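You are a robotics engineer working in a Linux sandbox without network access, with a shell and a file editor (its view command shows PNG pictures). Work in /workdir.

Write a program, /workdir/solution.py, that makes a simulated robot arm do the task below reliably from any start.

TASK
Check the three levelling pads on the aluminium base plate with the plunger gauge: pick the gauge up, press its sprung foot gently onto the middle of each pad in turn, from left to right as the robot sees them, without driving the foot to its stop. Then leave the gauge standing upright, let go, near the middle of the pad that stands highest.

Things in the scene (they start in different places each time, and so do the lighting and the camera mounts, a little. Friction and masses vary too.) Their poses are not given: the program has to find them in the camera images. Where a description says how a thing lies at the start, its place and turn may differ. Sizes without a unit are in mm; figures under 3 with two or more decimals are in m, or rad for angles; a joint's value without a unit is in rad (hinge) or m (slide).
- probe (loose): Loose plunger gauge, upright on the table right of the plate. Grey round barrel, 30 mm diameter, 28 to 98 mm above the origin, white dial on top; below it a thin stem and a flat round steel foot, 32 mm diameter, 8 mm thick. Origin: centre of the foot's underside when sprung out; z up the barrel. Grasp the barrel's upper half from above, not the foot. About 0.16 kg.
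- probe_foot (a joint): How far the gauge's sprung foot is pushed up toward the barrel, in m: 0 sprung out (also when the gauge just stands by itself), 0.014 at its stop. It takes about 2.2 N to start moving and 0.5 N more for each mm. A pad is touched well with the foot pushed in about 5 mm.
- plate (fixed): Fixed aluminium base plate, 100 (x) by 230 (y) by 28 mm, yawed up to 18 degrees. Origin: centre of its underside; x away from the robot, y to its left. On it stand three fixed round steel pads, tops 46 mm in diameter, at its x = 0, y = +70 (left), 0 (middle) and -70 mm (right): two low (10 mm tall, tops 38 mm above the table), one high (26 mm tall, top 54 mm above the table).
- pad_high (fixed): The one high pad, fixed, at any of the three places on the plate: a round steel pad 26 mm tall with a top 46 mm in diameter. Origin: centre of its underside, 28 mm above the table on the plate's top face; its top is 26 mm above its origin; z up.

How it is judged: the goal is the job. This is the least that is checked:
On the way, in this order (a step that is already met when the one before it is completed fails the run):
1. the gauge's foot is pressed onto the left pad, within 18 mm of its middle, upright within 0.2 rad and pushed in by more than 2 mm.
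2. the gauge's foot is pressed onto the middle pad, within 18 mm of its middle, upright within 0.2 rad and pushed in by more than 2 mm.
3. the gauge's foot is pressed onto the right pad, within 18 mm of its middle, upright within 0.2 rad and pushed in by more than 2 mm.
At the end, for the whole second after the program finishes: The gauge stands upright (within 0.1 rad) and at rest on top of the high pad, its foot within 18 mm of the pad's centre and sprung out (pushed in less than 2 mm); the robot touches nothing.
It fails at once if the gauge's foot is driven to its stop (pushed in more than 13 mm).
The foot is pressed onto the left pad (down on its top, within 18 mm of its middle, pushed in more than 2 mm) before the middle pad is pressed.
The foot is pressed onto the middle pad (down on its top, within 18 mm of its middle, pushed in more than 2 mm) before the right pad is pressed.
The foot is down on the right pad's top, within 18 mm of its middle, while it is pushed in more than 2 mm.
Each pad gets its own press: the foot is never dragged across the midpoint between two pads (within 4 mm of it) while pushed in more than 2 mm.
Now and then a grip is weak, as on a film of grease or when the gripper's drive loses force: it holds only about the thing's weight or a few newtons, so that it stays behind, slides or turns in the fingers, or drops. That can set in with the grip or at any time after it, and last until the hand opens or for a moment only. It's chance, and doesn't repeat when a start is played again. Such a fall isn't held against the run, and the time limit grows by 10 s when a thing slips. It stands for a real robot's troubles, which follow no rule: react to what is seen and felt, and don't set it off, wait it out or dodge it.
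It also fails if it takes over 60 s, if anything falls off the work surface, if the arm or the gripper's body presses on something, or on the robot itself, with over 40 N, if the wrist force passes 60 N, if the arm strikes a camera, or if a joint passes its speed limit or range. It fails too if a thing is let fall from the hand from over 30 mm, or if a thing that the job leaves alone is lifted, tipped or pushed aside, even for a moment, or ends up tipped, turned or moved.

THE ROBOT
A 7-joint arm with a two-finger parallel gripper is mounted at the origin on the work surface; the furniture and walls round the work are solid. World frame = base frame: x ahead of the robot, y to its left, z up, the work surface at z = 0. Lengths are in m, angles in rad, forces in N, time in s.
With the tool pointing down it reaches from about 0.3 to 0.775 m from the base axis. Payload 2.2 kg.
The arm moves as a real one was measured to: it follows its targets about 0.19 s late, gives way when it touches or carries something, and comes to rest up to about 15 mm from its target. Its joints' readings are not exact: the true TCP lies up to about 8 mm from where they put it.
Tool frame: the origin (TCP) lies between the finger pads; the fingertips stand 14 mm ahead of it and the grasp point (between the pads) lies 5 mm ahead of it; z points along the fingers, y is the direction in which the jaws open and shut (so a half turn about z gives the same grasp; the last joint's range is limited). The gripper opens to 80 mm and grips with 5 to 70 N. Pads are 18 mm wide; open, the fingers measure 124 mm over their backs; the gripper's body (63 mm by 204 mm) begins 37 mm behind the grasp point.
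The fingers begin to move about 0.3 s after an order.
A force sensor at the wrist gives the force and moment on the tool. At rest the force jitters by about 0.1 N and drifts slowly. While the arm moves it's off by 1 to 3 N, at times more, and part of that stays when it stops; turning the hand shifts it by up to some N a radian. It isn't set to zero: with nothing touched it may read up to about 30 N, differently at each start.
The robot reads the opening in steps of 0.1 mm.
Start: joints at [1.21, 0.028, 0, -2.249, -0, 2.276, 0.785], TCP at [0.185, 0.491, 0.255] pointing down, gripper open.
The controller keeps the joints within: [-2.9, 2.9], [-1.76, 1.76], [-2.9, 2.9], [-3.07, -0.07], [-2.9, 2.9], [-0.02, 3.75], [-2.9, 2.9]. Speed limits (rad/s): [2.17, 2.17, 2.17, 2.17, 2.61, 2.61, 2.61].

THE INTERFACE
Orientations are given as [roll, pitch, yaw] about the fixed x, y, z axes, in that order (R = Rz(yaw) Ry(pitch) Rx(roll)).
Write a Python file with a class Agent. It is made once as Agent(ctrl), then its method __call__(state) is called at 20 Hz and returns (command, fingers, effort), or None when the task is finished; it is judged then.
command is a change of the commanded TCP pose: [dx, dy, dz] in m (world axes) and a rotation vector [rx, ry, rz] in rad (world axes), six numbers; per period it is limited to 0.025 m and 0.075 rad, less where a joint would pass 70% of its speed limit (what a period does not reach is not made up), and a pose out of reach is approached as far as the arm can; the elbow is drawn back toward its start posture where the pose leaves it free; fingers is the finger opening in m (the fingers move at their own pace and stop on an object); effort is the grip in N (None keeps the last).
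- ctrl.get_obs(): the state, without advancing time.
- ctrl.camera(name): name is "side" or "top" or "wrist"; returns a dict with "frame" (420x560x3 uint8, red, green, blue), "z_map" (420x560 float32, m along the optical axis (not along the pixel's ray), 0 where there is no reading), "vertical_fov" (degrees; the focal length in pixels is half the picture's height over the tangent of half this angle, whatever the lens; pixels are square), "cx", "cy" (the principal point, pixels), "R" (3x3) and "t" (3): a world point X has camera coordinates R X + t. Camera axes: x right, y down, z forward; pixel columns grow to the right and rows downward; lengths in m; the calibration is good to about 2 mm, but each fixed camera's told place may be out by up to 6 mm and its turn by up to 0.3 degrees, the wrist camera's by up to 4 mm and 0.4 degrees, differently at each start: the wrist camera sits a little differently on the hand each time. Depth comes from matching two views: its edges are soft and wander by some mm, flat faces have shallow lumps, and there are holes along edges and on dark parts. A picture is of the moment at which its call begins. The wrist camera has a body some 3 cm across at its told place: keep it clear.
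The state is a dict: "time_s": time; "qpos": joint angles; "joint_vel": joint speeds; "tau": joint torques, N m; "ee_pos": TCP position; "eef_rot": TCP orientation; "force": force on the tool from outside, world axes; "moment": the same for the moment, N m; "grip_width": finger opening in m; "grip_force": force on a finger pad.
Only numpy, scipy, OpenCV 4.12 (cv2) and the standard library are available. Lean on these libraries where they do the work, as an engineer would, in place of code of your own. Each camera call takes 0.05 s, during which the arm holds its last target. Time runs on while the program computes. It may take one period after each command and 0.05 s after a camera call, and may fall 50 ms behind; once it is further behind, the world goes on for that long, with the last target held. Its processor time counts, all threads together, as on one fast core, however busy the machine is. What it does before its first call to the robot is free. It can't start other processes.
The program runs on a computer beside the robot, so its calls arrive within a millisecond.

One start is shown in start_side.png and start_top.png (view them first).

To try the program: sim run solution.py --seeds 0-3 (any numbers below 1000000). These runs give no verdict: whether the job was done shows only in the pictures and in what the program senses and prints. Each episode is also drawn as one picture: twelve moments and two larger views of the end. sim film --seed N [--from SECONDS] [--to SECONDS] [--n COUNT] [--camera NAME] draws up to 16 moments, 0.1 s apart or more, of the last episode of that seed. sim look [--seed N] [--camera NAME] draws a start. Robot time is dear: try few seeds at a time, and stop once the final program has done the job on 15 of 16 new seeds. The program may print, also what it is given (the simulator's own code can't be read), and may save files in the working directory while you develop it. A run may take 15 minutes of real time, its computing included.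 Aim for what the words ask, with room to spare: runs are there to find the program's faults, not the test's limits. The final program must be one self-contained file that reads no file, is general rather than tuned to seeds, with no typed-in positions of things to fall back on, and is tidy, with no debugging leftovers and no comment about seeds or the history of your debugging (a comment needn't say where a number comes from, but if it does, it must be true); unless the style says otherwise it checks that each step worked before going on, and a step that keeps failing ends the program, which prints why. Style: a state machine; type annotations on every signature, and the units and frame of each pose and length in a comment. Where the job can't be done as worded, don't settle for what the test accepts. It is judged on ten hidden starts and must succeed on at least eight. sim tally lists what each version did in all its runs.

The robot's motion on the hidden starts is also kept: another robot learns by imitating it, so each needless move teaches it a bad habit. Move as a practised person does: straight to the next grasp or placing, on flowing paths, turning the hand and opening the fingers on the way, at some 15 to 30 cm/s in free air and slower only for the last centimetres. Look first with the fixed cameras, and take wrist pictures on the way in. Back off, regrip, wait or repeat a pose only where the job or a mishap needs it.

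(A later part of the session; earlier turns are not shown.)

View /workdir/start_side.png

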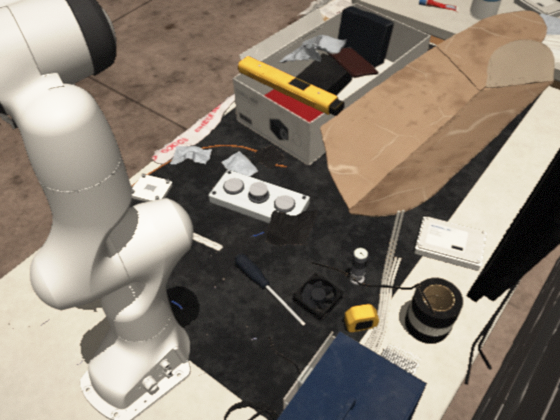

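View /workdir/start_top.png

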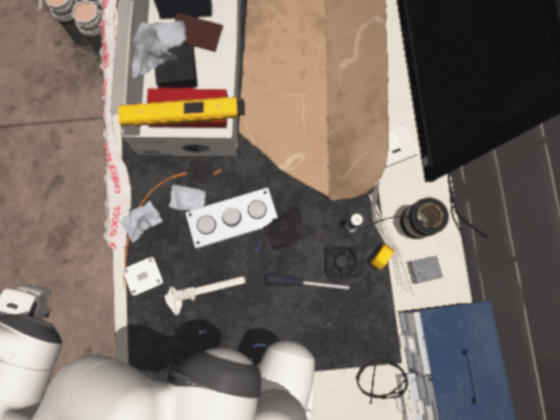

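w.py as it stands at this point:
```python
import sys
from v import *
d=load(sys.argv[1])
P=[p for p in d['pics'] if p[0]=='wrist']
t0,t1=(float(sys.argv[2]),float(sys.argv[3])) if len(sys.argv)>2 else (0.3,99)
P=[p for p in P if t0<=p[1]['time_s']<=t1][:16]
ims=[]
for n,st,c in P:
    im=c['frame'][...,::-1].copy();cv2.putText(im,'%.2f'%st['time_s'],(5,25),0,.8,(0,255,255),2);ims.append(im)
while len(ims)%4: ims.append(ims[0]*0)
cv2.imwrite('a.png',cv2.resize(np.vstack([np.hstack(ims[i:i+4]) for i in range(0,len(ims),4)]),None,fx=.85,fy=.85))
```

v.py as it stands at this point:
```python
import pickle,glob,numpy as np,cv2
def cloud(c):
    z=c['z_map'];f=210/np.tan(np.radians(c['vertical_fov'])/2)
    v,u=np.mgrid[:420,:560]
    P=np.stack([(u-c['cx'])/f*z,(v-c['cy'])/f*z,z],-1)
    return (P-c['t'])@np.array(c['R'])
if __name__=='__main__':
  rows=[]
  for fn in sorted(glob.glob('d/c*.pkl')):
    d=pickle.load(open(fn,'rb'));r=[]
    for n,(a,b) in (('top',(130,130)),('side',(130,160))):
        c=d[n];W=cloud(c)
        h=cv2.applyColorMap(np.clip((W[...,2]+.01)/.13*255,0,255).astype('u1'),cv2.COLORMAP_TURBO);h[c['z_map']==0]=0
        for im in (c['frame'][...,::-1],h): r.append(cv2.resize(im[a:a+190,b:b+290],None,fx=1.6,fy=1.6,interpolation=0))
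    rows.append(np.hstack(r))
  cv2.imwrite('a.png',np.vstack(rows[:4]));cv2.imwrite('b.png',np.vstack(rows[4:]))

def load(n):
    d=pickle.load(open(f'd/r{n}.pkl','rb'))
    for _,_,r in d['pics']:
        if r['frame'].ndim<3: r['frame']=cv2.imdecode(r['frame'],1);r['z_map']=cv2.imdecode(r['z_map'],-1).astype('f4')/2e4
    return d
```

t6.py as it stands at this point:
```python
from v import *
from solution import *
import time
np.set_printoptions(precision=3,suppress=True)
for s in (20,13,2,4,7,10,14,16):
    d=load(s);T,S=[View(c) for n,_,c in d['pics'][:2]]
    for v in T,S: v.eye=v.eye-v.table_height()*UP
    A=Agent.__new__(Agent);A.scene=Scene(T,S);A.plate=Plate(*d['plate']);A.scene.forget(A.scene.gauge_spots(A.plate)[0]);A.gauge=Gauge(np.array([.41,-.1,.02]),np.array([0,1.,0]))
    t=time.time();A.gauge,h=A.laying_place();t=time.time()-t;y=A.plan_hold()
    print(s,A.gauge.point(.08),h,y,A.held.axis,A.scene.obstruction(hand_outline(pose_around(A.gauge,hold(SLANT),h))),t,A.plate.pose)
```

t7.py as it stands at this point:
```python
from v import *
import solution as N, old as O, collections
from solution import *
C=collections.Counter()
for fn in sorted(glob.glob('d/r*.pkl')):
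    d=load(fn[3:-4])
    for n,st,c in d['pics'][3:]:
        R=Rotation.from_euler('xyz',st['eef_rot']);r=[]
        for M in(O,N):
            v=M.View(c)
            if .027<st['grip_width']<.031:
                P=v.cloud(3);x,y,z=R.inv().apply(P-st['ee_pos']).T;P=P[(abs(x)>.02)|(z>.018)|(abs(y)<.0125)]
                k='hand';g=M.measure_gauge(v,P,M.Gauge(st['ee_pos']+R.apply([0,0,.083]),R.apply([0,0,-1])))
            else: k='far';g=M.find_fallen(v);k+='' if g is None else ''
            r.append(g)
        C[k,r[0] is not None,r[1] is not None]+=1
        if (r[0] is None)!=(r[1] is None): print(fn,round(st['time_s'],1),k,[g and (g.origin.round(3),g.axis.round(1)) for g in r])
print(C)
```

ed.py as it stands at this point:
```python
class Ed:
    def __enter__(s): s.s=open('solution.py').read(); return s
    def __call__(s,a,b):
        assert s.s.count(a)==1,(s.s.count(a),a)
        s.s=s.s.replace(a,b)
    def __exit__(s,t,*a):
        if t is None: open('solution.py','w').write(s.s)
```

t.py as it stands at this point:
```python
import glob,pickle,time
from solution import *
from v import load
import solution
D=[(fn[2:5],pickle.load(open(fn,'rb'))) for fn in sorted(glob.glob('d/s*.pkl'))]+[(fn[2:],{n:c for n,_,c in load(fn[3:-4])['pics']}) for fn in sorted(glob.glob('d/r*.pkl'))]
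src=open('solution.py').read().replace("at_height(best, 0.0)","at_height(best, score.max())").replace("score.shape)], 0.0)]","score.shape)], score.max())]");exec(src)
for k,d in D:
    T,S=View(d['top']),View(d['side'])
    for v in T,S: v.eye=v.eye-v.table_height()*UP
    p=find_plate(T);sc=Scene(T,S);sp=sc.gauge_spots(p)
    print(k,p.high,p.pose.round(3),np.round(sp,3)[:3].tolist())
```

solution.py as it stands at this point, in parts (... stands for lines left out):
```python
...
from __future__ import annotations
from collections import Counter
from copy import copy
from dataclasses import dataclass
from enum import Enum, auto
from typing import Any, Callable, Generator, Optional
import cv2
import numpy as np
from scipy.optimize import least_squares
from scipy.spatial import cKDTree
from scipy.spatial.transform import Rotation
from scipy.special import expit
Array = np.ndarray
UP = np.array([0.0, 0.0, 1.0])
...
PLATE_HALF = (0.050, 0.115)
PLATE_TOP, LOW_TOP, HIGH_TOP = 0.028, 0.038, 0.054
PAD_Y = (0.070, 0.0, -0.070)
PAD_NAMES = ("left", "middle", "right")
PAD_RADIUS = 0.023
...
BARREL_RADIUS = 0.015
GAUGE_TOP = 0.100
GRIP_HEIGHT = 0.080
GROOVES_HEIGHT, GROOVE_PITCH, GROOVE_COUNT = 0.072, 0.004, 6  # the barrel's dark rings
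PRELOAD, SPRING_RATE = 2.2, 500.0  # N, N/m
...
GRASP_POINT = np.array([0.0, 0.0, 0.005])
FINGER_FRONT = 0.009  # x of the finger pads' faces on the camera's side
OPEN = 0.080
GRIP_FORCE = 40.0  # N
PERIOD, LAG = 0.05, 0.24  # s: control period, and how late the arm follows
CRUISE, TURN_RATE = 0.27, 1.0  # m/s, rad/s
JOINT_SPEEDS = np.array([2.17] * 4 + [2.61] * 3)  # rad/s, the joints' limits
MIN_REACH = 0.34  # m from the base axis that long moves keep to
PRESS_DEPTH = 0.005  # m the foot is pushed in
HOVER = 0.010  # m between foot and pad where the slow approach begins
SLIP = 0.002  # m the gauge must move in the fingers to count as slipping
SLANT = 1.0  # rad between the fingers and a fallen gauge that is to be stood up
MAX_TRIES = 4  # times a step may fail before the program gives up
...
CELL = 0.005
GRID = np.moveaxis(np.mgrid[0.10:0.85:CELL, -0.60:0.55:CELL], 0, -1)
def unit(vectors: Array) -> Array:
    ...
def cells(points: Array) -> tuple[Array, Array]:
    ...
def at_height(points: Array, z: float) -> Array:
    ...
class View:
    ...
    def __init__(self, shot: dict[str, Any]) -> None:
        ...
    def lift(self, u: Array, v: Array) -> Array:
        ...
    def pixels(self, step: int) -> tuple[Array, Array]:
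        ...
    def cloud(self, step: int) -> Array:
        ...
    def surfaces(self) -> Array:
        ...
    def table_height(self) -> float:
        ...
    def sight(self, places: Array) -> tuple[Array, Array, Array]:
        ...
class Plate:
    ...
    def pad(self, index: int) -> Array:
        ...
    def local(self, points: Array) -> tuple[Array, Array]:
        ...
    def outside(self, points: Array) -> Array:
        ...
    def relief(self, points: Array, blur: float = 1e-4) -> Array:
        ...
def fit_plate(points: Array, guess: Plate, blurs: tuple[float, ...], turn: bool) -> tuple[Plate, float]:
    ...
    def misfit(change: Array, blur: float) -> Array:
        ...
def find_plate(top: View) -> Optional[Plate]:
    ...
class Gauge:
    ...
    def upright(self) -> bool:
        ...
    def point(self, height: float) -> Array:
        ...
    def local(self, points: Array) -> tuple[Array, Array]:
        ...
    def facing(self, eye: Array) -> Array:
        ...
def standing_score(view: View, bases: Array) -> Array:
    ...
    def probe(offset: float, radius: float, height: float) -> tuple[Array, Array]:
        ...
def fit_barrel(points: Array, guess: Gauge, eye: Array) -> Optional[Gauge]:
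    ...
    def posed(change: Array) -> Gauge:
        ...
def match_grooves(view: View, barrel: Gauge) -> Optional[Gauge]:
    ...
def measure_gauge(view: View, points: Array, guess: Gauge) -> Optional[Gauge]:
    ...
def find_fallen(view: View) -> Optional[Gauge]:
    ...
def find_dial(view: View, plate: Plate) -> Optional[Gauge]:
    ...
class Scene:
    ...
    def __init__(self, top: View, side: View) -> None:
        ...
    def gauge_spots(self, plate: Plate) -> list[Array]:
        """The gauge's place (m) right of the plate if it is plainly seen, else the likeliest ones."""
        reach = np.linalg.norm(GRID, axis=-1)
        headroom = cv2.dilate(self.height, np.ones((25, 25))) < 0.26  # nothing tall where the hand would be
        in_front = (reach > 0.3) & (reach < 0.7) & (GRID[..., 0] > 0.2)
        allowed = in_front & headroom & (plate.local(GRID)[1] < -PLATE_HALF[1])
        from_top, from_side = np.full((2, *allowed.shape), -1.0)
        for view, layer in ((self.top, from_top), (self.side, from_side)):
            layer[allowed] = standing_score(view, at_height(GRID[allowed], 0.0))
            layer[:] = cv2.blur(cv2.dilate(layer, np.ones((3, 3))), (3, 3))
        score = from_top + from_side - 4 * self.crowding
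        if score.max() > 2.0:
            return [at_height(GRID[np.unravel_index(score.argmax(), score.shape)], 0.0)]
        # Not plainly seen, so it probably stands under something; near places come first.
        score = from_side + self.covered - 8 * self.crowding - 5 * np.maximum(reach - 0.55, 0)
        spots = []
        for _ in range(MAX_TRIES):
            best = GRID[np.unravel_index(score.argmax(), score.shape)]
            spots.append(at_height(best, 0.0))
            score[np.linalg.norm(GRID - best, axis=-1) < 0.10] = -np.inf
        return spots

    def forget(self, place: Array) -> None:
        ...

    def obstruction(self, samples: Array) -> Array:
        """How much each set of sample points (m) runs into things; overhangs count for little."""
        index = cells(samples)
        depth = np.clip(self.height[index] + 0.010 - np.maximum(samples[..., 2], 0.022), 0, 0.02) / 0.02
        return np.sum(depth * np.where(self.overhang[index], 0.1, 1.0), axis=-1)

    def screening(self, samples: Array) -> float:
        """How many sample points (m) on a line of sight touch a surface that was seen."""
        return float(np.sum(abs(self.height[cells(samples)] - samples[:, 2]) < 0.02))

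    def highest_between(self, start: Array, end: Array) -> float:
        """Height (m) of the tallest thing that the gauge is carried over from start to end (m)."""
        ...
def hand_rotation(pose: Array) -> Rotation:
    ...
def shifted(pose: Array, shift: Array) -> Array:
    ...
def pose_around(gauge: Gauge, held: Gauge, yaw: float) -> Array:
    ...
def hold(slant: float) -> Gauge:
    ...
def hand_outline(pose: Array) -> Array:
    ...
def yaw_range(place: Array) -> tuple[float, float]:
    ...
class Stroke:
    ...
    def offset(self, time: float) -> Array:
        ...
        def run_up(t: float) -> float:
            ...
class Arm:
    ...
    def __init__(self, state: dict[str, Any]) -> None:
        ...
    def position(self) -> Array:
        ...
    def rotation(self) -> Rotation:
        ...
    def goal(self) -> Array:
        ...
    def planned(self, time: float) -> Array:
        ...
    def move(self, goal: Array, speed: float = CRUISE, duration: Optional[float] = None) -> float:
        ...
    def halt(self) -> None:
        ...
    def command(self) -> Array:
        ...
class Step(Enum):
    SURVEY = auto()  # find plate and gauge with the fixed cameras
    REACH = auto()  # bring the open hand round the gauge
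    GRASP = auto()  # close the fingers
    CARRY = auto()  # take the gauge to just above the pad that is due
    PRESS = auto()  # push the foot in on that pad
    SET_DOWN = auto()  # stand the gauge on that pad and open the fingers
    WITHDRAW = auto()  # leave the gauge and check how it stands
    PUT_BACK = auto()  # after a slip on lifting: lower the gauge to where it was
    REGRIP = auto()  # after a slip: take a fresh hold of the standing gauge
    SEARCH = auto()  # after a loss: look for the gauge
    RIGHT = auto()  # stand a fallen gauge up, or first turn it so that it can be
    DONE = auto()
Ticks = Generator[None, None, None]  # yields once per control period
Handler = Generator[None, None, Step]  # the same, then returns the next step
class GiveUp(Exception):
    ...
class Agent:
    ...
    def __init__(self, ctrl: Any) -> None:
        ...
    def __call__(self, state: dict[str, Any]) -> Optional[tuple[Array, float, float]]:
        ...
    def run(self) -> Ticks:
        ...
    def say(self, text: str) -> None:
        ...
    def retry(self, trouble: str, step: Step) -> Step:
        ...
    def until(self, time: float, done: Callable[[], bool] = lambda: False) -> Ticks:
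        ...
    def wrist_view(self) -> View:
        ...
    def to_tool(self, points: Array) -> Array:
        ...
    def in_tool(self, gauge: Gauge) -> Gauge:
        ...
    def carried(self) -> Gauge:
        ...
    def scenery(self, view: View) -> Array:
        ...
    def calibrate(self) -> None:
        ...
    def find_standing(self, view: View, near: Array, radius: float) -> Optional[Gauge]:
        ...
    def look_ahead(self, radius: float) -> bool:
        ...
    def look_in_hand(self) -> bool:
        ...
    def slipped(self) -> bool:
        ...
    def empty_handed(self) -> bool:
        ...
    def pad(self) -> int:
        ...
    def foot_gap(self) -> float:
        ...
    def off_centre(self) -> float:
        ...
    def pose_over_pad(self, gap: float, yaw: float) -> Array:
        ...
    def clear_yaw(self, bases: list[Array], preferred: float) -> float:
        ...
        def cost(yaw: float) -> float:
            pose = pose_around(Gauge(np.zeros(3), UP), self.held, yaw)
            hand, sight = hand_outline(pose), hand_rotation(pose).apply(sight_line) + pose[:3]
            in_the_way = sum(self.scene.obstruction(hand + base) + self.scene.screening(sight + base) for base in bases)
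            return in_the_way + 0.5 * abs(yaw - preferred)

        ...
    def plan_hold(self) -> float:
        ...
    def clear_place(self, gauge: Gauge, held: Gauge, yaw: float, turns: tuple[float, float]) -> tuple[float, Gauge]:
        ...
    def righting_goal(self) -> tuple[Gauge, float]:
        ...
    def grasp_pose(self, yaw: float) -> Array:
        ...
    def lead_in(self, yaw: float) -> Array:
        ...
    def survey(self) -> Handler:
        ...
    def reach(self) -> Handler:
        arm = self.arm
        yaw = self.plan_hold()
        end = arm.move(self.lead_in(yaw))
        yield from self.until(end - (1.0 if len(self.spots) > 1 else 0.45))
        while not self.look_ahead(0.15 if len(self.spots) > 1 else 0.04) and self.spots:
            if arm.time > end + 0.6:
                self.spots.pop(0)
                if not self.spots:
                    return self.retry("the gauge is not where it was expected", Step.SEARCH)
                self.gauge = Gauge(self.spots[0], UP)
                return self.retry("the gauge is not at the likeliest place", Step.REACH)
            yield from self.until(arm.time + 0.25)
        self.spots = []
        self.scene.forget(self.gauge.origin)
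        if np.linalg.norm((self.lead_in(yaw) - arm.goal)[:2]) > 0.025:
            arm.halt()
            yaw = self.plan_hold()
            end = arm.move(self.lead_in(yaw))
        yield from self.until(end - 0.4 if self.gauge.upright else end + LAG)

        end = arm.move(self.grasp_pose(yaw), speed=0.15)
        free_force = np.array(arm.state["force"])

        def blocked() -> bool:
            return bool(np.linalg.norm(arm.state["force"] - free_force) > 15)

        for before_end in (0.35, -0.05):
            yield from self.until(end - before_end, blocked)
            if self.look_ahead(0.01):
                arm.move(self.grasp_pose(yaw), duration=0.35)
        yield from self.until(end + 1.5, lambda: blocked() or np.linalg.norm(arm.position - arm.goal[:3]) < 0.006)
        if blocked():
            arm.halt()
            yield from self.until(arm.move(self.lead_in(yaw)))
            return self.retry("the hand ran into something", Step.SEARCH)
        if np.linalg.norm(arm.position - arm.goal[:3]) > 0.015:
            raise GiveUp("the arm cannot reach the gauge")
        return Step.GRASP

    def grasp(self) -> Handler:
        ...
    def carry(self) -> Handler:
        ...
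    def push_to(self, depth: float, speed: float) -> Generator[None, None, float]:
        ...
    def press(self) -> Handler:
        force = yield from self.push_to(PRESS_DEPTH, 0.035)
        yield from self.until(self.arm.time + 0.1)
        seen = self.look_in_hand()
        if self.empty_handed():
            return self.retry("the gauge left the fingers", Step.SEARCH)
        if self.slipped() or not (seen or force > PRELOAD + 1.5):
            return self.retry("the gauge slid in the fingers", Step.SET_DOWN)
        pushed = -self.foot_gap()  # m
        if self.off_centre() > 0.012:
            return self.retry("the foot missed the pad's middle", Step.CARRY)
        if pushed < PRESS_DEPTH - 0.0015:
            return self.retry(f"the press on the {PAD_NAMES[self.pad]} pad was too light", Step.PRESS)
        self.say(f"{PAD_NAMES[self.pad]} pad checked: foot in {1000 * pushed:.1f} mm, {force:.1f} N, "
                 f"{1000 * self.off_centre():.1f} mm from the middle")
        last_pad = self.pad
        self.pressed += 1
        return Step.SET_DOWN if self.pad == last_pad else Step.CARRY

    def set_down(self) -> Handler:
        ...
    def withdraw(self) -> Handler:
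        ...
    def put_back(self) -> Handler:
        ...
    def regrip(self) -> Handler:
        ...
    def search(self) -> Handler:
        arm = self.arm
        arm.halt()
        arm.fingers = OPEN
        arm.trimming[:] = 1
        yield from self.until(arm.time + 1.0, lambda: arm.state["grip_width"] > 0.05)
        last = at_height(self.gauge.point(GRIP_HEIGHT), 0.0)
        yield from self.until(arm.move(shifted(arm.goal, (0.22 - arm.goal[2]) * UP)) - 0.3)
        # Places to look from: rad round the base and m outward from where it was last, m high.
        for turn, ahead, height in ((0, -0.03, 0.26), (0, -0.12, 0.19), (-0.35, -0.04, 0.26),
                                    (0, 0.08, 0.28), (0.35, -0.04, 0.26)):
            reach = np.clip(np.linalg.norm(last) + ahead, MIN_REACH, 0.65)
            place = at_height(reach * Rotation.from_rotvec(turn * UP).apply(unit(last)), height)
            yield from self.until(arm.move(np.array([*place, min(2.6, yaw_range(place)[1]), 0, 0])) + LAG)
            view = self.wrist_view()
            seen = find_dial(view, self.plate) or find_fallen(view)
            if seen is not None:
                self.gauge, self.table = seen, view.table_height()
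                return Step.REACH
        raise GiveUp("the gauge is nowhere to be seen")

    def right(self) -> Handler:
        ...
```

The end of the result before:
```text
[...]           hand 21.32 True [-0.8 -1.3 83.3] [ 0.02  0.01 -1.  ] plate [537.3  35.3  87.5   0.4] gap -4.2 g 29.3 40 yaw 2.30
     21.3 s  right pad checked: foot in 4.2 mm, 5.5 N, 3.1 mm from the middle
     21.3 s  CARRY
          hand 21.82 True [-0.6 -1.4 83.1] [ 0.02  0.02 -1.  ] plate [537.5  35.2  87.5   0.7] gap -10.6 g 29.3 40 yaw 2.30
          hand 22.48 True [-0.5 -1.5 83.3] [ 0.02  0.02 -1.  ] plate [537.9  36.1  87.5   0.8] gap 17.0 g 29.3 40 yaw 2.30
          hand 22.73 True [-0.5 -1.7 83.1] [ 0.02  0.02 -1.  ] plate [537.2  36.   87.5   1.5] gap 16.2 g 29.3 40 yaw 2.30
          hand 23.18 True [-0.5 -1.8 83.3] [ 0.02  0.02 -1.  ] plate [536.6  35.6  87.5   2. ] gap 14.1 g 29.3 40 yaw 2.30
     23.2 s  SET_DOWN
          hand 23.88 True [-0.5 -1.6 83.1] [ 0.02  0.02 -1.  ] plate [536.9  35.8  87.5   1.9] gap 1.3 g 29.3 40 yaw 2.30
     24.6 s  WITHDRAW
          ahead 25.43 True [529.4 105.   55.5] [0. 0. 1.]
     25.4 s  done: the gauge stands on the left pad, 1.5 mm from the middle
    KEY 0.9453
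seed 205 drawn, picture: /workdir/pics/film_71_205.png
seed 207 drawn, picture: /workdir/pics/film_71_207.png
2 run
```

```bash
cd /workdir && python3 w.py 205 2 5; python3 - <<'P'
import cv2,numpy as np
a=cv2.imread('pics/film_69_205.png')[:225];b=cv2.imread('pics/film_71_205.png')[:225]
from solution import *
from v import load
d={n:c for n,_,c in load(205)['pics']}
T,S=View(d['top']),View(d['side'])
for v in T,S: v.eye=v.eye-v.table_height()*UP
p=find_plate(T);sc=Scene(T,S);print(np.round(sc.gauge_spots(p),3))
h=cv2.applyColorMap(np.clip(sc.height/.3*255,0,255).astype('u1'),cv2.COLORMAP_TURBO)[::-1,::-1]
c=(sc.covered*255).astype('u1')[::-1,::-1];c=np.dstack([c,(sc.overhang*255).astype('u1')[::-1,::-1],c*0])
m=cv2.resize(np.hstack([h,c]),(1200,391),interpolation=0)
top=cv2.resize(np.hstack([d['top']['frame'][...,::-1],d['side']['frame'][...,::-1]]),(1200,450))
cv2.imwrite('b.png',np.vstack([a,b,m,top]))
P
```

View /workdir/a.png

View /workdir/b.png

```text
[[ 0.485 -0.24   0.   ]
 [ 0.53  -0.115  0.   ]
 [ 0.58  -0.205  0.   ]
 [ 0.64  -0.125  0.   ]]
```

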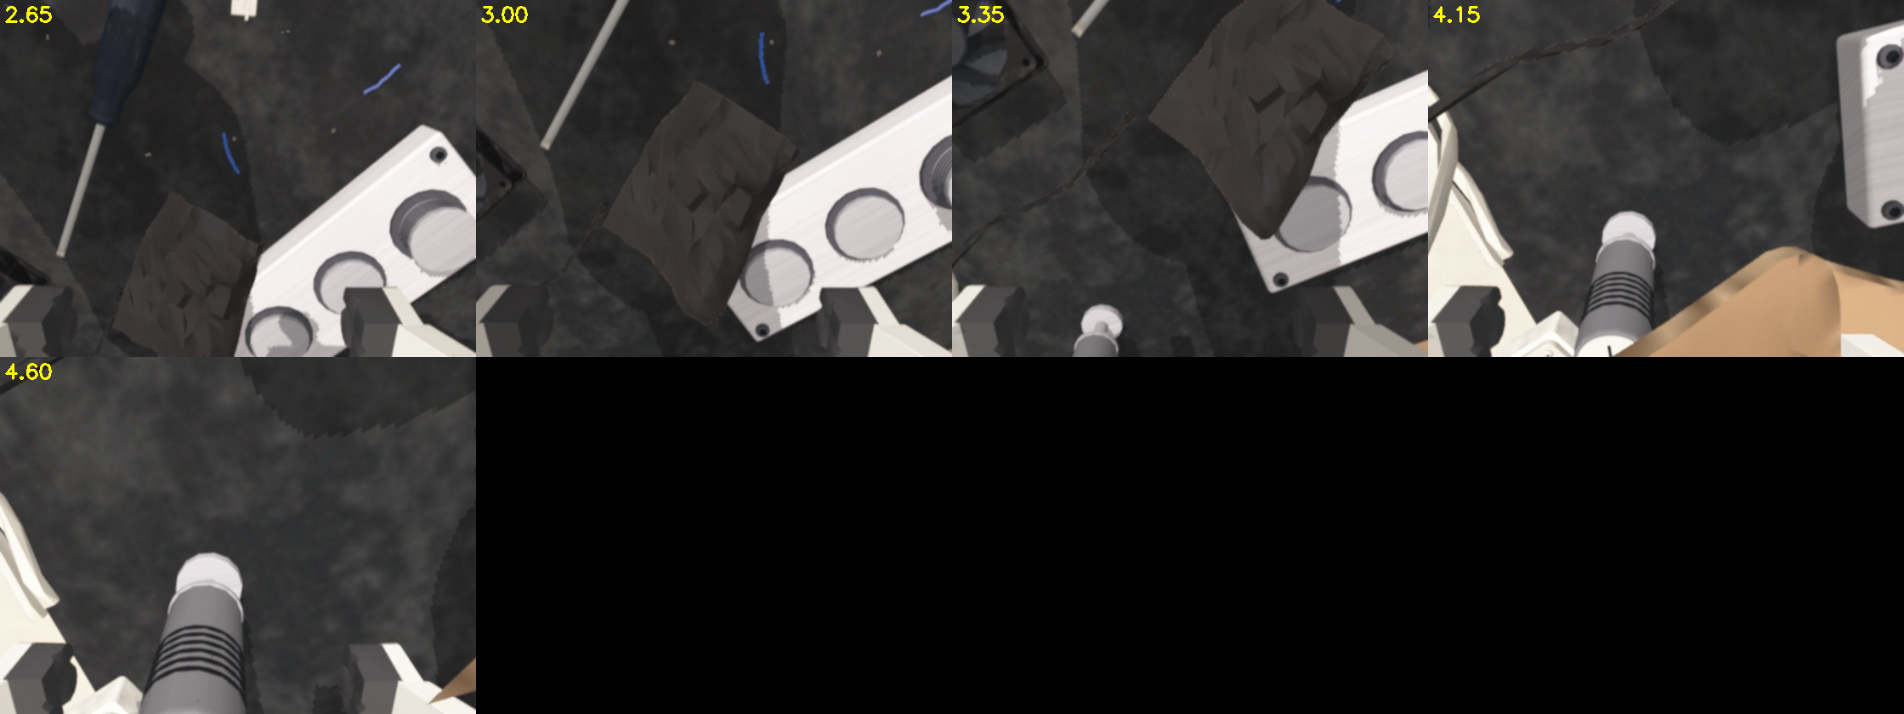

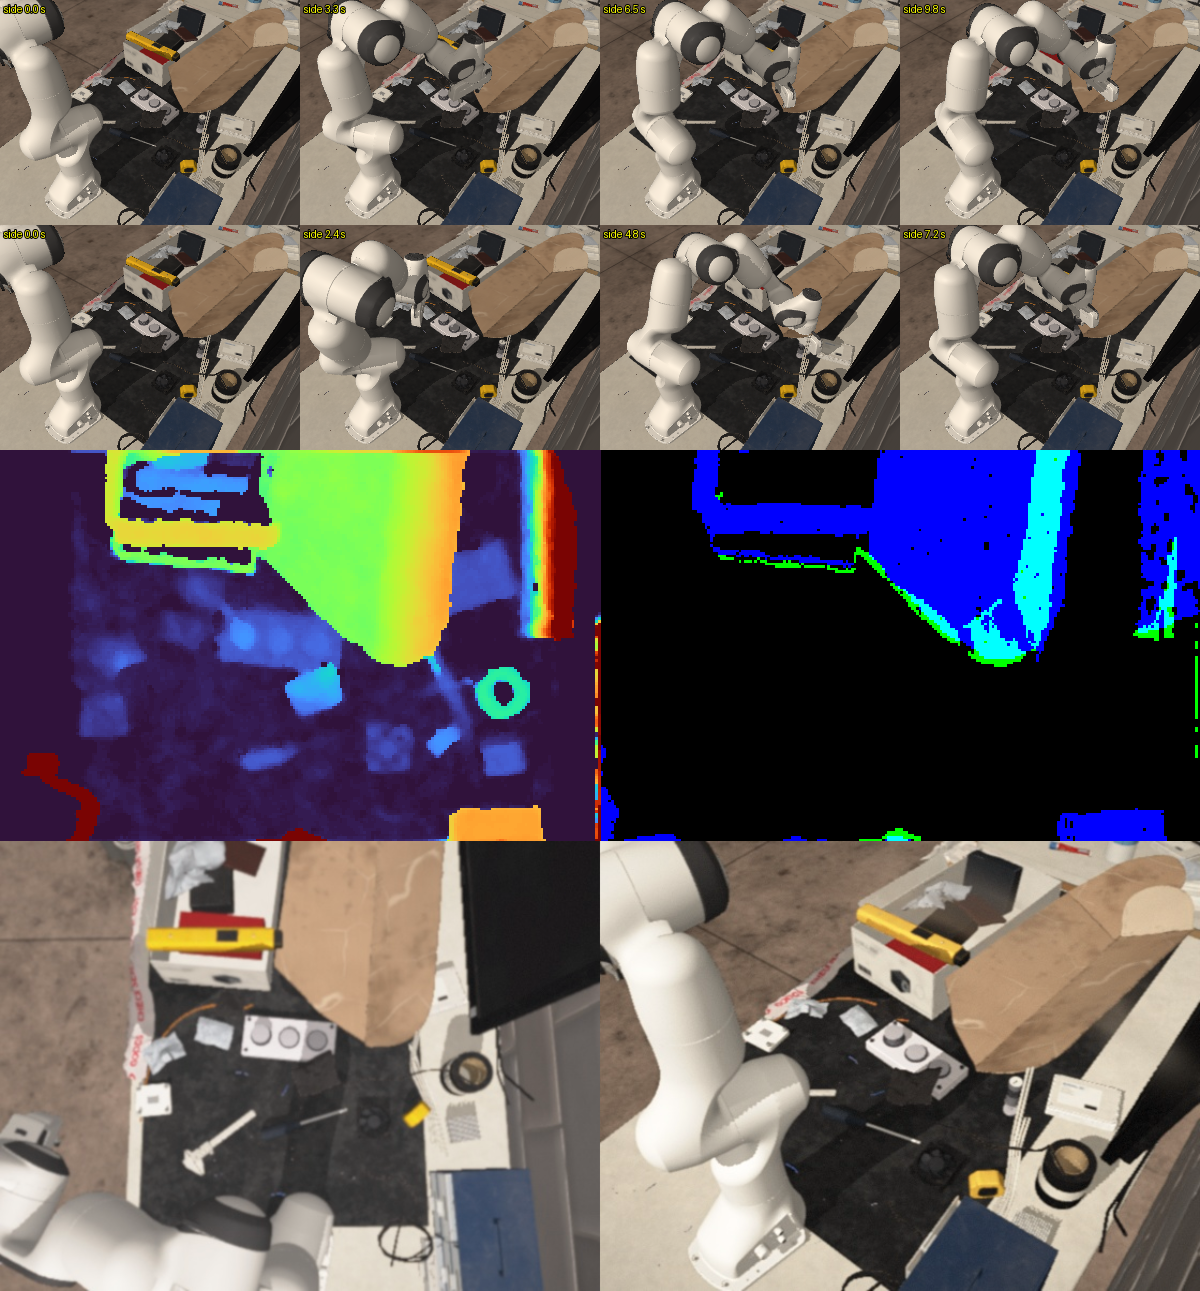

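```bash
cd /workdir && cat > shots.py <<'P'
import pickle,os,glob
class Agent:
    def __init__(s,c): s.c=c
    def __call__(s,st):
        D=[{n:s.c.camera(n) for n in('top','side')} for _ in range(10)]
        pickle.dump((st,D),open(f'd/m{len(glob.glob("d/m*"))}.pkl','wb'));return None
P
sim run shots.py --seeds 205 | head -3
cat > t6.py <<'P'
import pickle,sys
from solution import *
st,D=pickle.load(open(sys.argv[1],'rb'))
class C:
    def get_obs(s): return st
src=open('solution.py').read().replace("at_height(best, 0.0)","at_height(best, score.max())").replace("score.shape)], 0.0)]","score.shape)], score.max())]");exec(src)
for d in D:
    T,S=View(d['top']),View(d['side'])
    for v in T,S: v.eye=v.eye-v.table_height()*UP
    a=Agent(C());a.plate=p=find_plate(T);a.scene=sc=Scene(T,S);sp=sc.gauge_spots(p)
    i=cells(np.array([.49,-.245]))
    hr=cv2.dilate(sc.height,np.ones((25,25)))[i]
    a.gauge=Gauge(at_height(sp[0],0),UP);sc.forget(a.gauge.origin)
    print(np.round(sp,3).tolist(),'yaw %.2f'%a.plan_hold(),'headroom %.2f crowd %.2f'%(hr,sc.crowding[i]))
P
python3 t6.py d/m0.pkl
```

```text
seed 205: ran (2.3 s)
  peaks (forces smoothed over 0.04 s; joint_speed as a share of its limit): {'wrist_N': 0.05, 'joint_speed': 0.0}
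1 run
[[0.495, -0.23, 2.375], [0.53, -0.115, 1.083], [0.595, -0.195, 0.619], [0.28, -0.3, 0.333]] yaw 1.30 headroom 0.21 crowd 0.02
[[0.495, -0.23, 2.5], [0.52, -0.125, 1.0], [0.595, -0.195, 0.619], [0.215, -0.35, 0.5]] yaw 2.90 headroom 0.21 crowd 0.03
[[0.495, -0.24, 2.398], [0.535, -0.115, 1.208], [0.59, -0.2, 0.635], [0.66, -0.125, 0.391]] yaw 2.70 headroom 0.21 crowd 0.02
[[0.495, -0.23, 2.417], [0.535, -0.12, 1.0], [0.6, -0.23, 0.662], [0.635, -0.125, 0.514]] yaw 2.90 headroom 0.21 crowd 0.02
[[0.485, -0.245, 2.472], [0.53, -0.155, 1.1], [0.6, -0.23, 0.662], [0.63, -0.125, 0.539]] yaw 2.60 headroom 0.21 crowd 0.00
[[0.495, -0.23, 2.333], [0.535, -0.12, 1.0], [0.595, -0.205, 0.603], [0.655, -0.125, 0.416]] yaw 2.90 headroom 0.21 crowd 0.04
[[0.485, -0.245, 2.134], [0.525, -0.15, 1.083], [0.61, -0.23, 0.615], [0.625, -0.125, 0.563]] yaw 2.70 headroom 0.21 crowd 0.04
[[0.495, -0.235, 2.5], [0.505, -0.12, 0.958], [0.595, -0.165, 0.663], [0.655, -0.245, 0.337]] yaw 2.70 headroom 0.21 crowd 0.01
[[0.495, -0.235, 2.5], [0.535, -0.12, 0.917], [0.595, -0.205, 0.603], [0.655, -0.125, 0.416]] yaw 2.70 headroom 0.21 crowd 0.01
[[0.485, -0.24, 2.417], [0.53, -0.15, 1.135], [0.585, -0.235, 0.621], [0.63, -0.125, 0.497]] yaw 2.80 headroom 0.21 crowd 0.02
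```

```bash
cd /workdir && cat > t7.py <<'P'
import pickle,sys,glob
from solution import *
from v import load
np.set_printoptions(linewidth=250,suppress=True)
st,D=pickle.load(open('d/m0.pkl','rb'))
D=[('205',d) for d in D[:3]]+[(k,pickle.load(open(f'd/{k}.pkl','rb'))) for k in('s00','s06','s12','s14','s16')]+[(k,{n:c for n,_,c in load(k)['pics']}) for k in('101','105')]
class C:
    def get_obs(s): return st
for k,d in D:
    T,S=View(d['top']),View(d['side'])
    for v in T,S: v.eye=v.eye-v.table_height()*UP
    a=Agent(C());a.plate=p=find_plate(T);a.scene=sc=Scene(T,S);sp=sc.gauge_spots(p)
    a.gauge=Gauge(at_height(sp[0],0),UP);sc.forget(a.gauge.origin)
    y=a.plan_hold();b=a.gauge.origin
    Y=np.arange(1.3,yaw_range(b)[1],.1);o=[];s1=[];s2=[]
    for yaw in Y:
        pose=pose_around(Gauge(np.zeros(3),UP),a.held,yaw)
        o.append(sc.obstruction(hand_outline(pose)+b))
        s1.append(sc.screening(hand_rotation(pose).apply(np.linspace([0.02, 0, 0.03], [0.13, 0, -0.13], 16))+pose[:3]+b))
        s2.append(sc.screening(hand_rotation(pose).apply(np.linspace([0.02, 0, 0.03], [0.145, 0, -0.20], 24))+pose[:3]+b))
    print(k,b,y.__round__(2));print(np.round(o,0));print(np.array(s1));print(np.array(s2))
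w=[c for n,s,c in load(205)['pics'] if n=='wrist'][0];s=[s for n,s,c in load(205)['pics'] if n=='wrist'][0]
print(Rotation.from_euler('xyz',s['eef_rot']).inv().apply(View(w).eye-s['ee_pos']))
P
python3 t7.py
```

```text
205 [ 0.495 -0.23   0.   ] 1.3
[27. 30. 31. 33. 35. 34. 35. 37. 38. 39. 37. 37. 41. 31. 33. 33. 35.]
[4. 4. 4. 4. 4. 4. 2. 2. 1. 1. 1. 1. 0. 0. 0. 0. 0.]
[3. 3. 3. 4. 4. 4. 4. 4. 3. 3. 3. 3. 2. 1. 0. 0. 0.]
205 [ 0.495 -0.23   0.   ] 2.9
[30. 31. 31. 32. 37. 37. 38. 35. 40. 40. 40. 37. 41. 32. 33. 32. 28.]
[3. 4. 4. 4. 4. 3. 2. 2. 2. 2. 1. 0. 1. 0. 0. 0. 0.]
[4. 4. 4. 4. 4. 4. 4. 4. 3. 3. 3. 2. 2. 1. 0. 0. 0.]
205 [ 0.495 -0.24   0.   ] 2.7
[21. 25. 24. 27. 30. 31. 35. 34. 30. 35. 38. 33. 31. 25. 22. 24.]
[3. 3. 3. 3. 3. 3. 3. 3. 2. 2. 1. 0. 0. 0. 0. 0.]
[3. 3. 3. 3. 3. 3. 3. 3. 3. 4. 2. 2. 1. 0. 0. 0.]
s00 [ 0.5   -0.125  0.   ] 3.1
[36. 36. 35. 36. 37. 35. 36. 34. 32. 30. 28. 22. 23. 20. 18. 18. 16. 18. 15.]
[0. 0. 0. 0. 0. 0. 0. 0. 0. 0. 0. 0. 0. 0. 0. 0. 0. 0. 0.]
[0. 0. 0. 0. 0. 0. 0. 0. 0. 0. 0. 0. 0. 0. 0. 0. 0. 0. 0.]
s06 [ 0.48  -0.225  0.   ] 2.7
[24. 25. 26. 29. 31. 31. 32. 30. 31. 32. 31. 29. 26. 23. 23. 25. 24.]
[4. 4. 4. 3. 2. 2. 1. 0. 0. 0. 0. 0. 0. 0. 0. 0. 0.]
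[4. 4. 4. 4. 3. 3. 2. 1. 1. 1. 2. 0. 0. 0. 0. 0. 0.]
s12 [ 0.49 -0.27  0.  ] 2.6
[15. 14. 15. 18. 22. 21. 25. 28. 24. 28. 26. 24. 22. 15. 17. 17.]
[3. 3. 3. 3. 3. 3. 3. 3. 3. 1. 0. 0. 0. 0. 0. 0.]
[3. 3. 3. 3. 3. 3. 3. 4. 4. 3. 2. 1. 0. 0. 0. 0.]
s14 [ 0.51 -0.18  0.  ] 3.0
[38. 41. 39. 41. 43. 41. 42. 44. 42. 43. 43. 43. 42. 43. 38. 42. 38. 37.]
[4. 4. 4. 4. 4. 2. 1. 1. 1. 0. 0. 0. 0. 0. 0. 0. 1. 0.]
[4. 4. 4. 4. 4. 4. 3. 2. 2. 2. 2. 1. 1. 1. 1. 1. 2. 1.]
s16 [ 0.44  -0.265  0.   ] 2.7
[15. 18. 17. 15. 22. 20. 24. 19. 18. 18. 17. 15. 14. 12. 10. 10.]
[2. 3. 2. 1. 0. 0. 0. 0. 0. 0. 0. 0. 0. 0. 0. 0.]
[3. 3. 3. 2. 0. 0. 0. 0. 0. 0. 0. 0. 0. 0. 0. 0.]
101 [ 0.455 -0.25   0.   ] 2.8
[21. 20. 17. 19. 24. 23. 23. 21. 22. 23. 23. 20. 20. 18. 17. 15.]
[3. 3. 3. 2. 1. 1. 0. 0. 0. 0. 0. 0. 0. 0. 0. 0.]
[3. 3. 3. 3. 3. 3. 0. 0. 0. 0. 0. 0. 0. 0. 0. 0.]
105 [ 0.395 -0.18   0.   ] 2.7
[2. 4. 3. 3. 2. 2. 1. 2. 2. 2. 1. 0. 0. 0. 0. 0. 0.]
[0. 0. 0. 0. 0. 0. 0. 0. 0. 0. 0. 0. 0. 0. 0. 0. 0.]
[0. 0. 0. 0. 0. 0. 0. 0. 0. 0. 0. 0. 0. 0. 0. 0. 0.]
[ 0.07802704  0.00780566 -0.07813876]
```

```bash
cd /workdir && cp solution.py old.py && python3 - <<'P'
from ed import Ed
with Ed() as rep:
    rep('''            in_the_way = sum(self.scene.obstruction(hand + base) + self.scene.screening(sight + base) for base in bases)
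            return in_the_way + 0.5 * abs(yaw - preferred)
''','''            in_the_way = sum(self.scene.obstruction(hand + base) for base in bases)
            unseen = sum(self.scene.screening(sight + base) for base in bases)
            return in_the_way + 6 * unseen + 0.5 * abs(yaw - preferred)
''')
    rep('''        score = from_side + self.covered - 8 * self.crowding - 5 * np.maximum(reach - 0.55, 0)
        spots = []
        for _ in range(MAX_TRIES):
''','''        hidden = cv2.dilate(self.covered.astype(np.uint8), np.ones((3, 3))) > 0
        score = from_side + np.where(hidden, 1.0, from_top) - 8 * self.crowding - 5 * np.maximum(reach - 0.55, 0)
        score[~allowed] = -np.inf
        spots = []
        while not spots or (len(spots) < 3 and score.max() > 0.7):
''')
    rep('''    def screening(self''','''    def lift_needed(self, samples: Array) -> float:
        """How far (m) sample points (m) must be raised to pass well above things that are not overhangs."""
        index = cells(samples)
        return float(np.clip(np.max((self.height[index] + 0.03) * ~self.overhang[index] - samples[:, 2]), 0, 0.1))

    def screening(self''')
    rep('''            yield from self.until(arm.move(np.array([*place, min(2.6, yaw_range(place)[1]), 0, 0])) + LAG)
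''','''            pose = np.array([*place, min(2.6, yaw_range(place)[1]), 0, 0])
            yield from self.until(arm.move(shifted(pose, self.scene.lift_needed(hand_outline(pose)) * UP)) + LAG)
''')
    rep('''foot in {1000 * pushed:.1f} mm, {force:.1f} N, "''','''foot in {1000 * pushed:.1f} mm, "''')
P
python3 t.py; python3 t6.py d/m0.pkl; grep -n "len(self.spots)" solution.py
```

```text
s00 1 [ 0.429  0.176 -0.211 -0.001] [[0.5, -0.12, 1.676], [0.455, -0.27, 1.287], [0.56, -0.23, 0.848]]
s01 0 [ 0.506  0.095  0.282 -0.002] [[0.33, -0.325, 2.713]]
s02 1 [ 0.54   0.211 -0.166  0.001] [[0.39, -0.18, 3.0]]
s03 2 [ 0.459  0.109  0.103 -0.002] [[0.45, -0.16, 2.958]]
s04 0 [ 0.467  0.249 -0.158 -0.001] [[0.365, -0.32, 2.958]]
s05 1 [ 0.505  0.094 -0.077 -0.   ] [[0.48, -0.12, 2.863]]
s06 1 [ 0.444  0.193 -0.009 -0.001] [[0.48, -0.225, 2.458], [0.54, -0.12, 1.067], [0.58, -0.22, 0.759]]
s07 2 [ 0.452  0.056 -0.107 -0.   ] [[0.425, -0.175, 2.991]]
s08 1 [ 0.454  0.081  0.174 -0.   ] [[0.42, -0.285, 2.646]]
s09 0 [ 0.432  0.094  0.182 -0.001] [[0.445, -0.225, 2.75]]
s10 1 [ 0.444  0.059 -0.155 -0.   ] [[0.405, -0.225, 3.0]]
s11 2 [ 0.47   0.085 -0.211 -0.002] [[0.47, -0.135, 2.847]]
s12 0 [ 0.422  0.093 -0.125 -0.   ] [[0.49, -0.27, 1.703], [0.525, -0.16, 1.0], [0.56, -0.065, 0.792]]
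s13 0 [ 0.538  0.064 -0.073 -0.   ] [[0.415, -0.175, 2.944]]
s14 1 [ 0.482  0.2    0.238 -0.001] [[0.51, -0.18, 1.583], [0.44, -0.285, 1.375], [0.555, -0.09, 0.925]]
s15 1 [ 0.455  0.211 -0.181  0.   ] [[0.405, -0.24, 2.667]]
s16 0 [ 0.526  0.03  -0.046 -0.001] [[0.44, -0.265, 2.521]]
s17 2 [ 0.481  0.236  0.002 -0.001] [[0.32, -0.305, 2.958]]
s18 2 [ 0.475  0.255 -0.136  0.   ] [[0.405, -0.235, 2.979]]
s19 0 [ 0.424  0.259 -0.187 -0.   ] [[0.43, -0.195, 2.977]]
s20 1 [ 0.432  0.142  0.058 -0.003] [[0.405, -0.195, 3.0]]
s21 2 [ 0.523  0.167 -0.17   0.   ] [[0.41, -0.2, 2.847]]
s22 1 [ 0.477  0.014  0.127 -0.001] [[0.405, -0.21, 3.0]]
s23 2 [ 0.516  0.084 -0.14  -0.001] [[0.42, -0.155, 2.979]]
r0.pkl 1 [ 0.43   0.176 -0.209 -0.001] [[0.495, -0.13, 1.667], [0.46, -0.27, 1.417], [0.555, -0.235, 0.736]]
r10.pkl 1 [ 0.444  0.058 -0.151 -0.   ] [[0.405, -0.225, 3.0]]
r101.pkl 2 [ 0.531  0.226  0.146 -0.001] [[0.455, -0.25, 1.625], [0.535, -0.115, 1.083], [0.555, -0.245, 0.842]]
r103.pkl 0 [ 0.524  0.09   0.253 -0.   ] [[0.29, -0.315, 2.782]]
r105.pkl 2 [0.479 0.228 0.018 0.001] [[0.395, -0.18, 2.375]]
r13.pkl 0 [ 0.539  0.064 -0.072 -0.   ] [[0.415, -0.17, 2.935]]
r14.pkl 1 [ 0.482  0.199  0.236 -0.   ] [[0.445, -0.285, 1.792], [0.51, -0.18, 1.583], [0.555, -0.085, 0.984]]
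r16.pkl 0 [ 0.527  0.029 -0.046 -0.001] [[0.44, -0.265, 2.738]]
r18.pkl 2 [ 0.475  0.254 -0.142  0.   ] [[0.4, -0.235, 2.963]]
r19.pkl 0 [ 0.423  0.258 -0.173 -0.001] [[0.425, -0.195, 2.958]]
r2.pkl 1 [ 0.54   0.21  -0.174  0.001] [[0.385, -0.185, 3.0]]
r20.pkl 1 [ 0.431  0.141  0.066 -0.003] [[0.41, -0.195, 3.0]]
r205.pkl 0 [ 0.483  0.009 -0.104 -0.001] [[0.485, -0.24, 2.292], [0.53, -0.115, 1.083], [0.28, -0.3, 0.764]]
r207.pkl 0 [ 0.53   0.04   0.088 -0.002] [[0.41, -0.3, 2.861]]
r21.pkl 2 [ 0.523  0.167 -0.168  0.   ] [[0.405, -0.2, 2.782]]
r3.pkl 2 [ 0.459  0.109  0.099 -0.002] [[0.455, -0.16, 2.995]]
r4.pkl 0 [ 0.467  0.247 -0.166 -0.002] [[0.355, -0.325, 2.958]]
r7.pkl 2 [ 0.452  0.055 -0.093 -0.   ] [[0.425, -0.175, 2.917]]
[[0.495, -0.23, 2.375], [0.53, -0.115, 1.083], [0.28, -0.3, 0.764]] yaw 2.60 headroom 0.21 crowd 0.02
[[0.495, -0.23, 2.5], [0.52, -0.125, 1.0]] yaw 2.90 headroom 0.21 crowd 0.03
[[0.495, -0.24, 2.398], [0.535, -0.115, 1.208]] yaw 2.70 headroom 0.21 crowd 0.02
[[0.495, -0.23, 2.417], [0.535, -0.12, 1.0]] yaw 2.90 headroom 0.21 crowd 0.02
[[0.485, -0.245, 2.472], [0.53, -0.155, 1.1]] yaw 2.60 headroom 0.21 crowd 0.00
[[0.495, -0.23, 2.333], [0.535, -0.12, 1.0]] yaw 2.90 headroom 0.21 crowd 0.04
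[[0.485, -0.245, 2.134], [0.525, -0.15, 1.083]] yaw 2.70 headroom 0.21 crowd 0.04
[[0.495, -0.235, 2.5], [0.505, -0.12, 0.958]] yaw 2.70 headroom 0.21 crowd 0.01
[[0.495, -0.235, 2.5], [0.535, -0.12, 0.917]] yaw 2.70 headroom 0.21 crowd 0.01
[[0.485, -0.24, 2.417], [0.53, -0.15, 1.135]] yaw 2.80 headroom 0.21 crowd 0.02
876:        yield from self.until(end - (1.0 if len(self.spots) > 1 else 0.45))
877:        while not self.look_ahead(0.15 if len(self.spots) > 1 else 0.04) and self.spots:
```

```bash
cd /workdir && python3 - <<'P'
from ed import Ed
with Ed() as rep:
    rep('''(len(spots) < 3 and score.max() > 0.7):''','''(len(spots) < 3 and score.max() > 0):''')
    rep('''            score[np.linalg.norm(GRID - best, axis=-1) < 0.10] = -np.inf
''','''            score[~hidden | (np.linalg.norm(GRID - best, axis=-1) < 0.10)] = -np.inf
''')
P
python3 t.py | grep '\], \['; python3 t6.py d/m0.pkl
cat > t8.py <<'P'
exec(open('t7.py').read().split('for k,d in D')[0])
k,d=D[0]
T,S=View(d['top']),View(d['side'])
for v in T,S: v.eye=v.eye-v.table_height()*UP
sc=Scene(T,S)
for last in ([.28,-.3,0],[.49,-.24,0],[.48,.05,0],[.4,-.2,0],[.45,.25,0]):
  last=np.array(last);o=[]
  for turn, ahead, height in ((0, -0.03, 0.26), (0, -0.12, 0.19), (-0.35, -0.04, 0.26),(0, 0.08, 0.28), (0.35, -0.04, 0.26)):
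    reach = np.clip(np.linalg.norm(last) + ahead, MIN_REACH, 0.65)
    place = at_height(reach * Rotation.from_rotvec(turn * UP).apply(unit(last)), height)
    o.append(sc.lift_needed(hand_outline(np.array([*place, min(2.6, yaw_range(place)[1]), 0, 0]))))
  print(last,np.round(o,3))
P
python3 t8.py
```

```text
s00 1 [ 0.429  0.176 -0.211 -0.001] [[0.5, -0.12, 1.676], [0.455, -0.27, 1.287], [0.56, -0.23, 0.848]]
s06 1 [ 0.444  0.193 -0.009 -0.001] [[0.48, -0.225, 2.458], [0.54, -0.12, 1.067], [0.58, -0.22, 0.759]]
s12 0 [ 0.422  0.093 -0.125 -0.   ] [[0.49, -0.27, 1.703], [0.525, -0.16, 1.0], [0.56, -0.065, 0.792]]
s14 1 [ 0.482  0.2    0.238 -0.001] [[0.51, -0.18, 1.583], [0.44, -0.285, 1.375], [0.555, -0.09, 0.925]]
r0.pkl 1 [ 0.43   0.176 -0.209 -0.001] [[0.495, -0.13, 1.667], [0.46, -0.27, 1.417], [0.555, -0.235, 0.736]]
r101.pkl 2 [ 0.531  0.226  0.146 -0.001] [[0.455, -0.25, 1.625], [0.535, -0.115, 1.083], [0.555, -0.245, 0.842]]
r14.pkl 1 [ 0.482  0.199  0.236 -0.   ] [[0.445, -0.285, 1.792], [0.51, -0.18, 1.583], [0.555, -0.085, 0.984]]
r205.pkl 0 [ 0.483  0.009 -0.104 -0.001] [[0.485, -0.24, 2.292], [0.53, -0.115, 1.083], [0.58, -0.205, 0.702]]
[[0.495, -0.23, 2.375], [0.53, -0.115, 1.083], [0.595, -0.195, 0.619]] yaw 2.60 headroom 0.21 crowd 0.02
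[[0.495, -0.23, 2.5], [0.52, -0.125, 1.0], [0.595, -0.195, 0.619]] yaw 2.90 headroom 0.21 crowd 0.03
[[0.495, -0.24, 2.398], [0.535, -0.115, 1.208], [0.59, -0.2, 0.635]] yaw 2.70 headroom 0.21 crowd 0.02
[[0.495, -0.23, 2.417], [0.535, -0.12, 1.0], [0.6, -0.23, 0.662]] yaw 2.90 headroom 0.21 crowd 0.02
[[0.485, -0.245, 2.472], [0.53, -0.155, 1.1], [0.6, -0.23, 0.662]] yaw 2.60 headroom 0.21 crowd 0.00
[[0.495, -0.23, 2.333], [0.535, -0.12, 1.0], [0.595, -0.205, 0.603]] yaw 2.90 headroom 0.21 crowd 0.04
[[0.485, -0.245, 2.134], [0.525, -0.15, 1.083], [0.61, -0.23, 0.615]] yaw 2.70 headroom 0.21 crowd 0.04
[[0.495, -0.235, 2.5], [0.505, -0.12, 0.958], [0.595, -0.165, 0.663]] yaw 2.70 headroom 0.21 crowd 0.01
[[0.495, -0.235, 2.5], [0.535, -0.12, 0.917], [0.595, -0.205, 0.603]] yaw 2.70 headroom 0.21 crowd 0.01
[[0.485, -0.24, 2.417], [0.53, -0.15, 1.135], [0.585, -0.235, 0.621]] yaw 2.80 headroom 0.21 crowd 0.02
[ 0.28 -0.3   0.  ] [0.    0.006 0.    0.    0.   ]
[ 0.49 -0.24  0.  ] [0. 0. 0. 0. 0.]
[0.48 0.05 0.  ] [0. 0. 0. 0. 0.]
[ 0.4 -0.2  0. ] [0. 0. 0. 0. 0.]
[0.45 0.25 0.  ] [0. 0. 0. 0. 0.]
```

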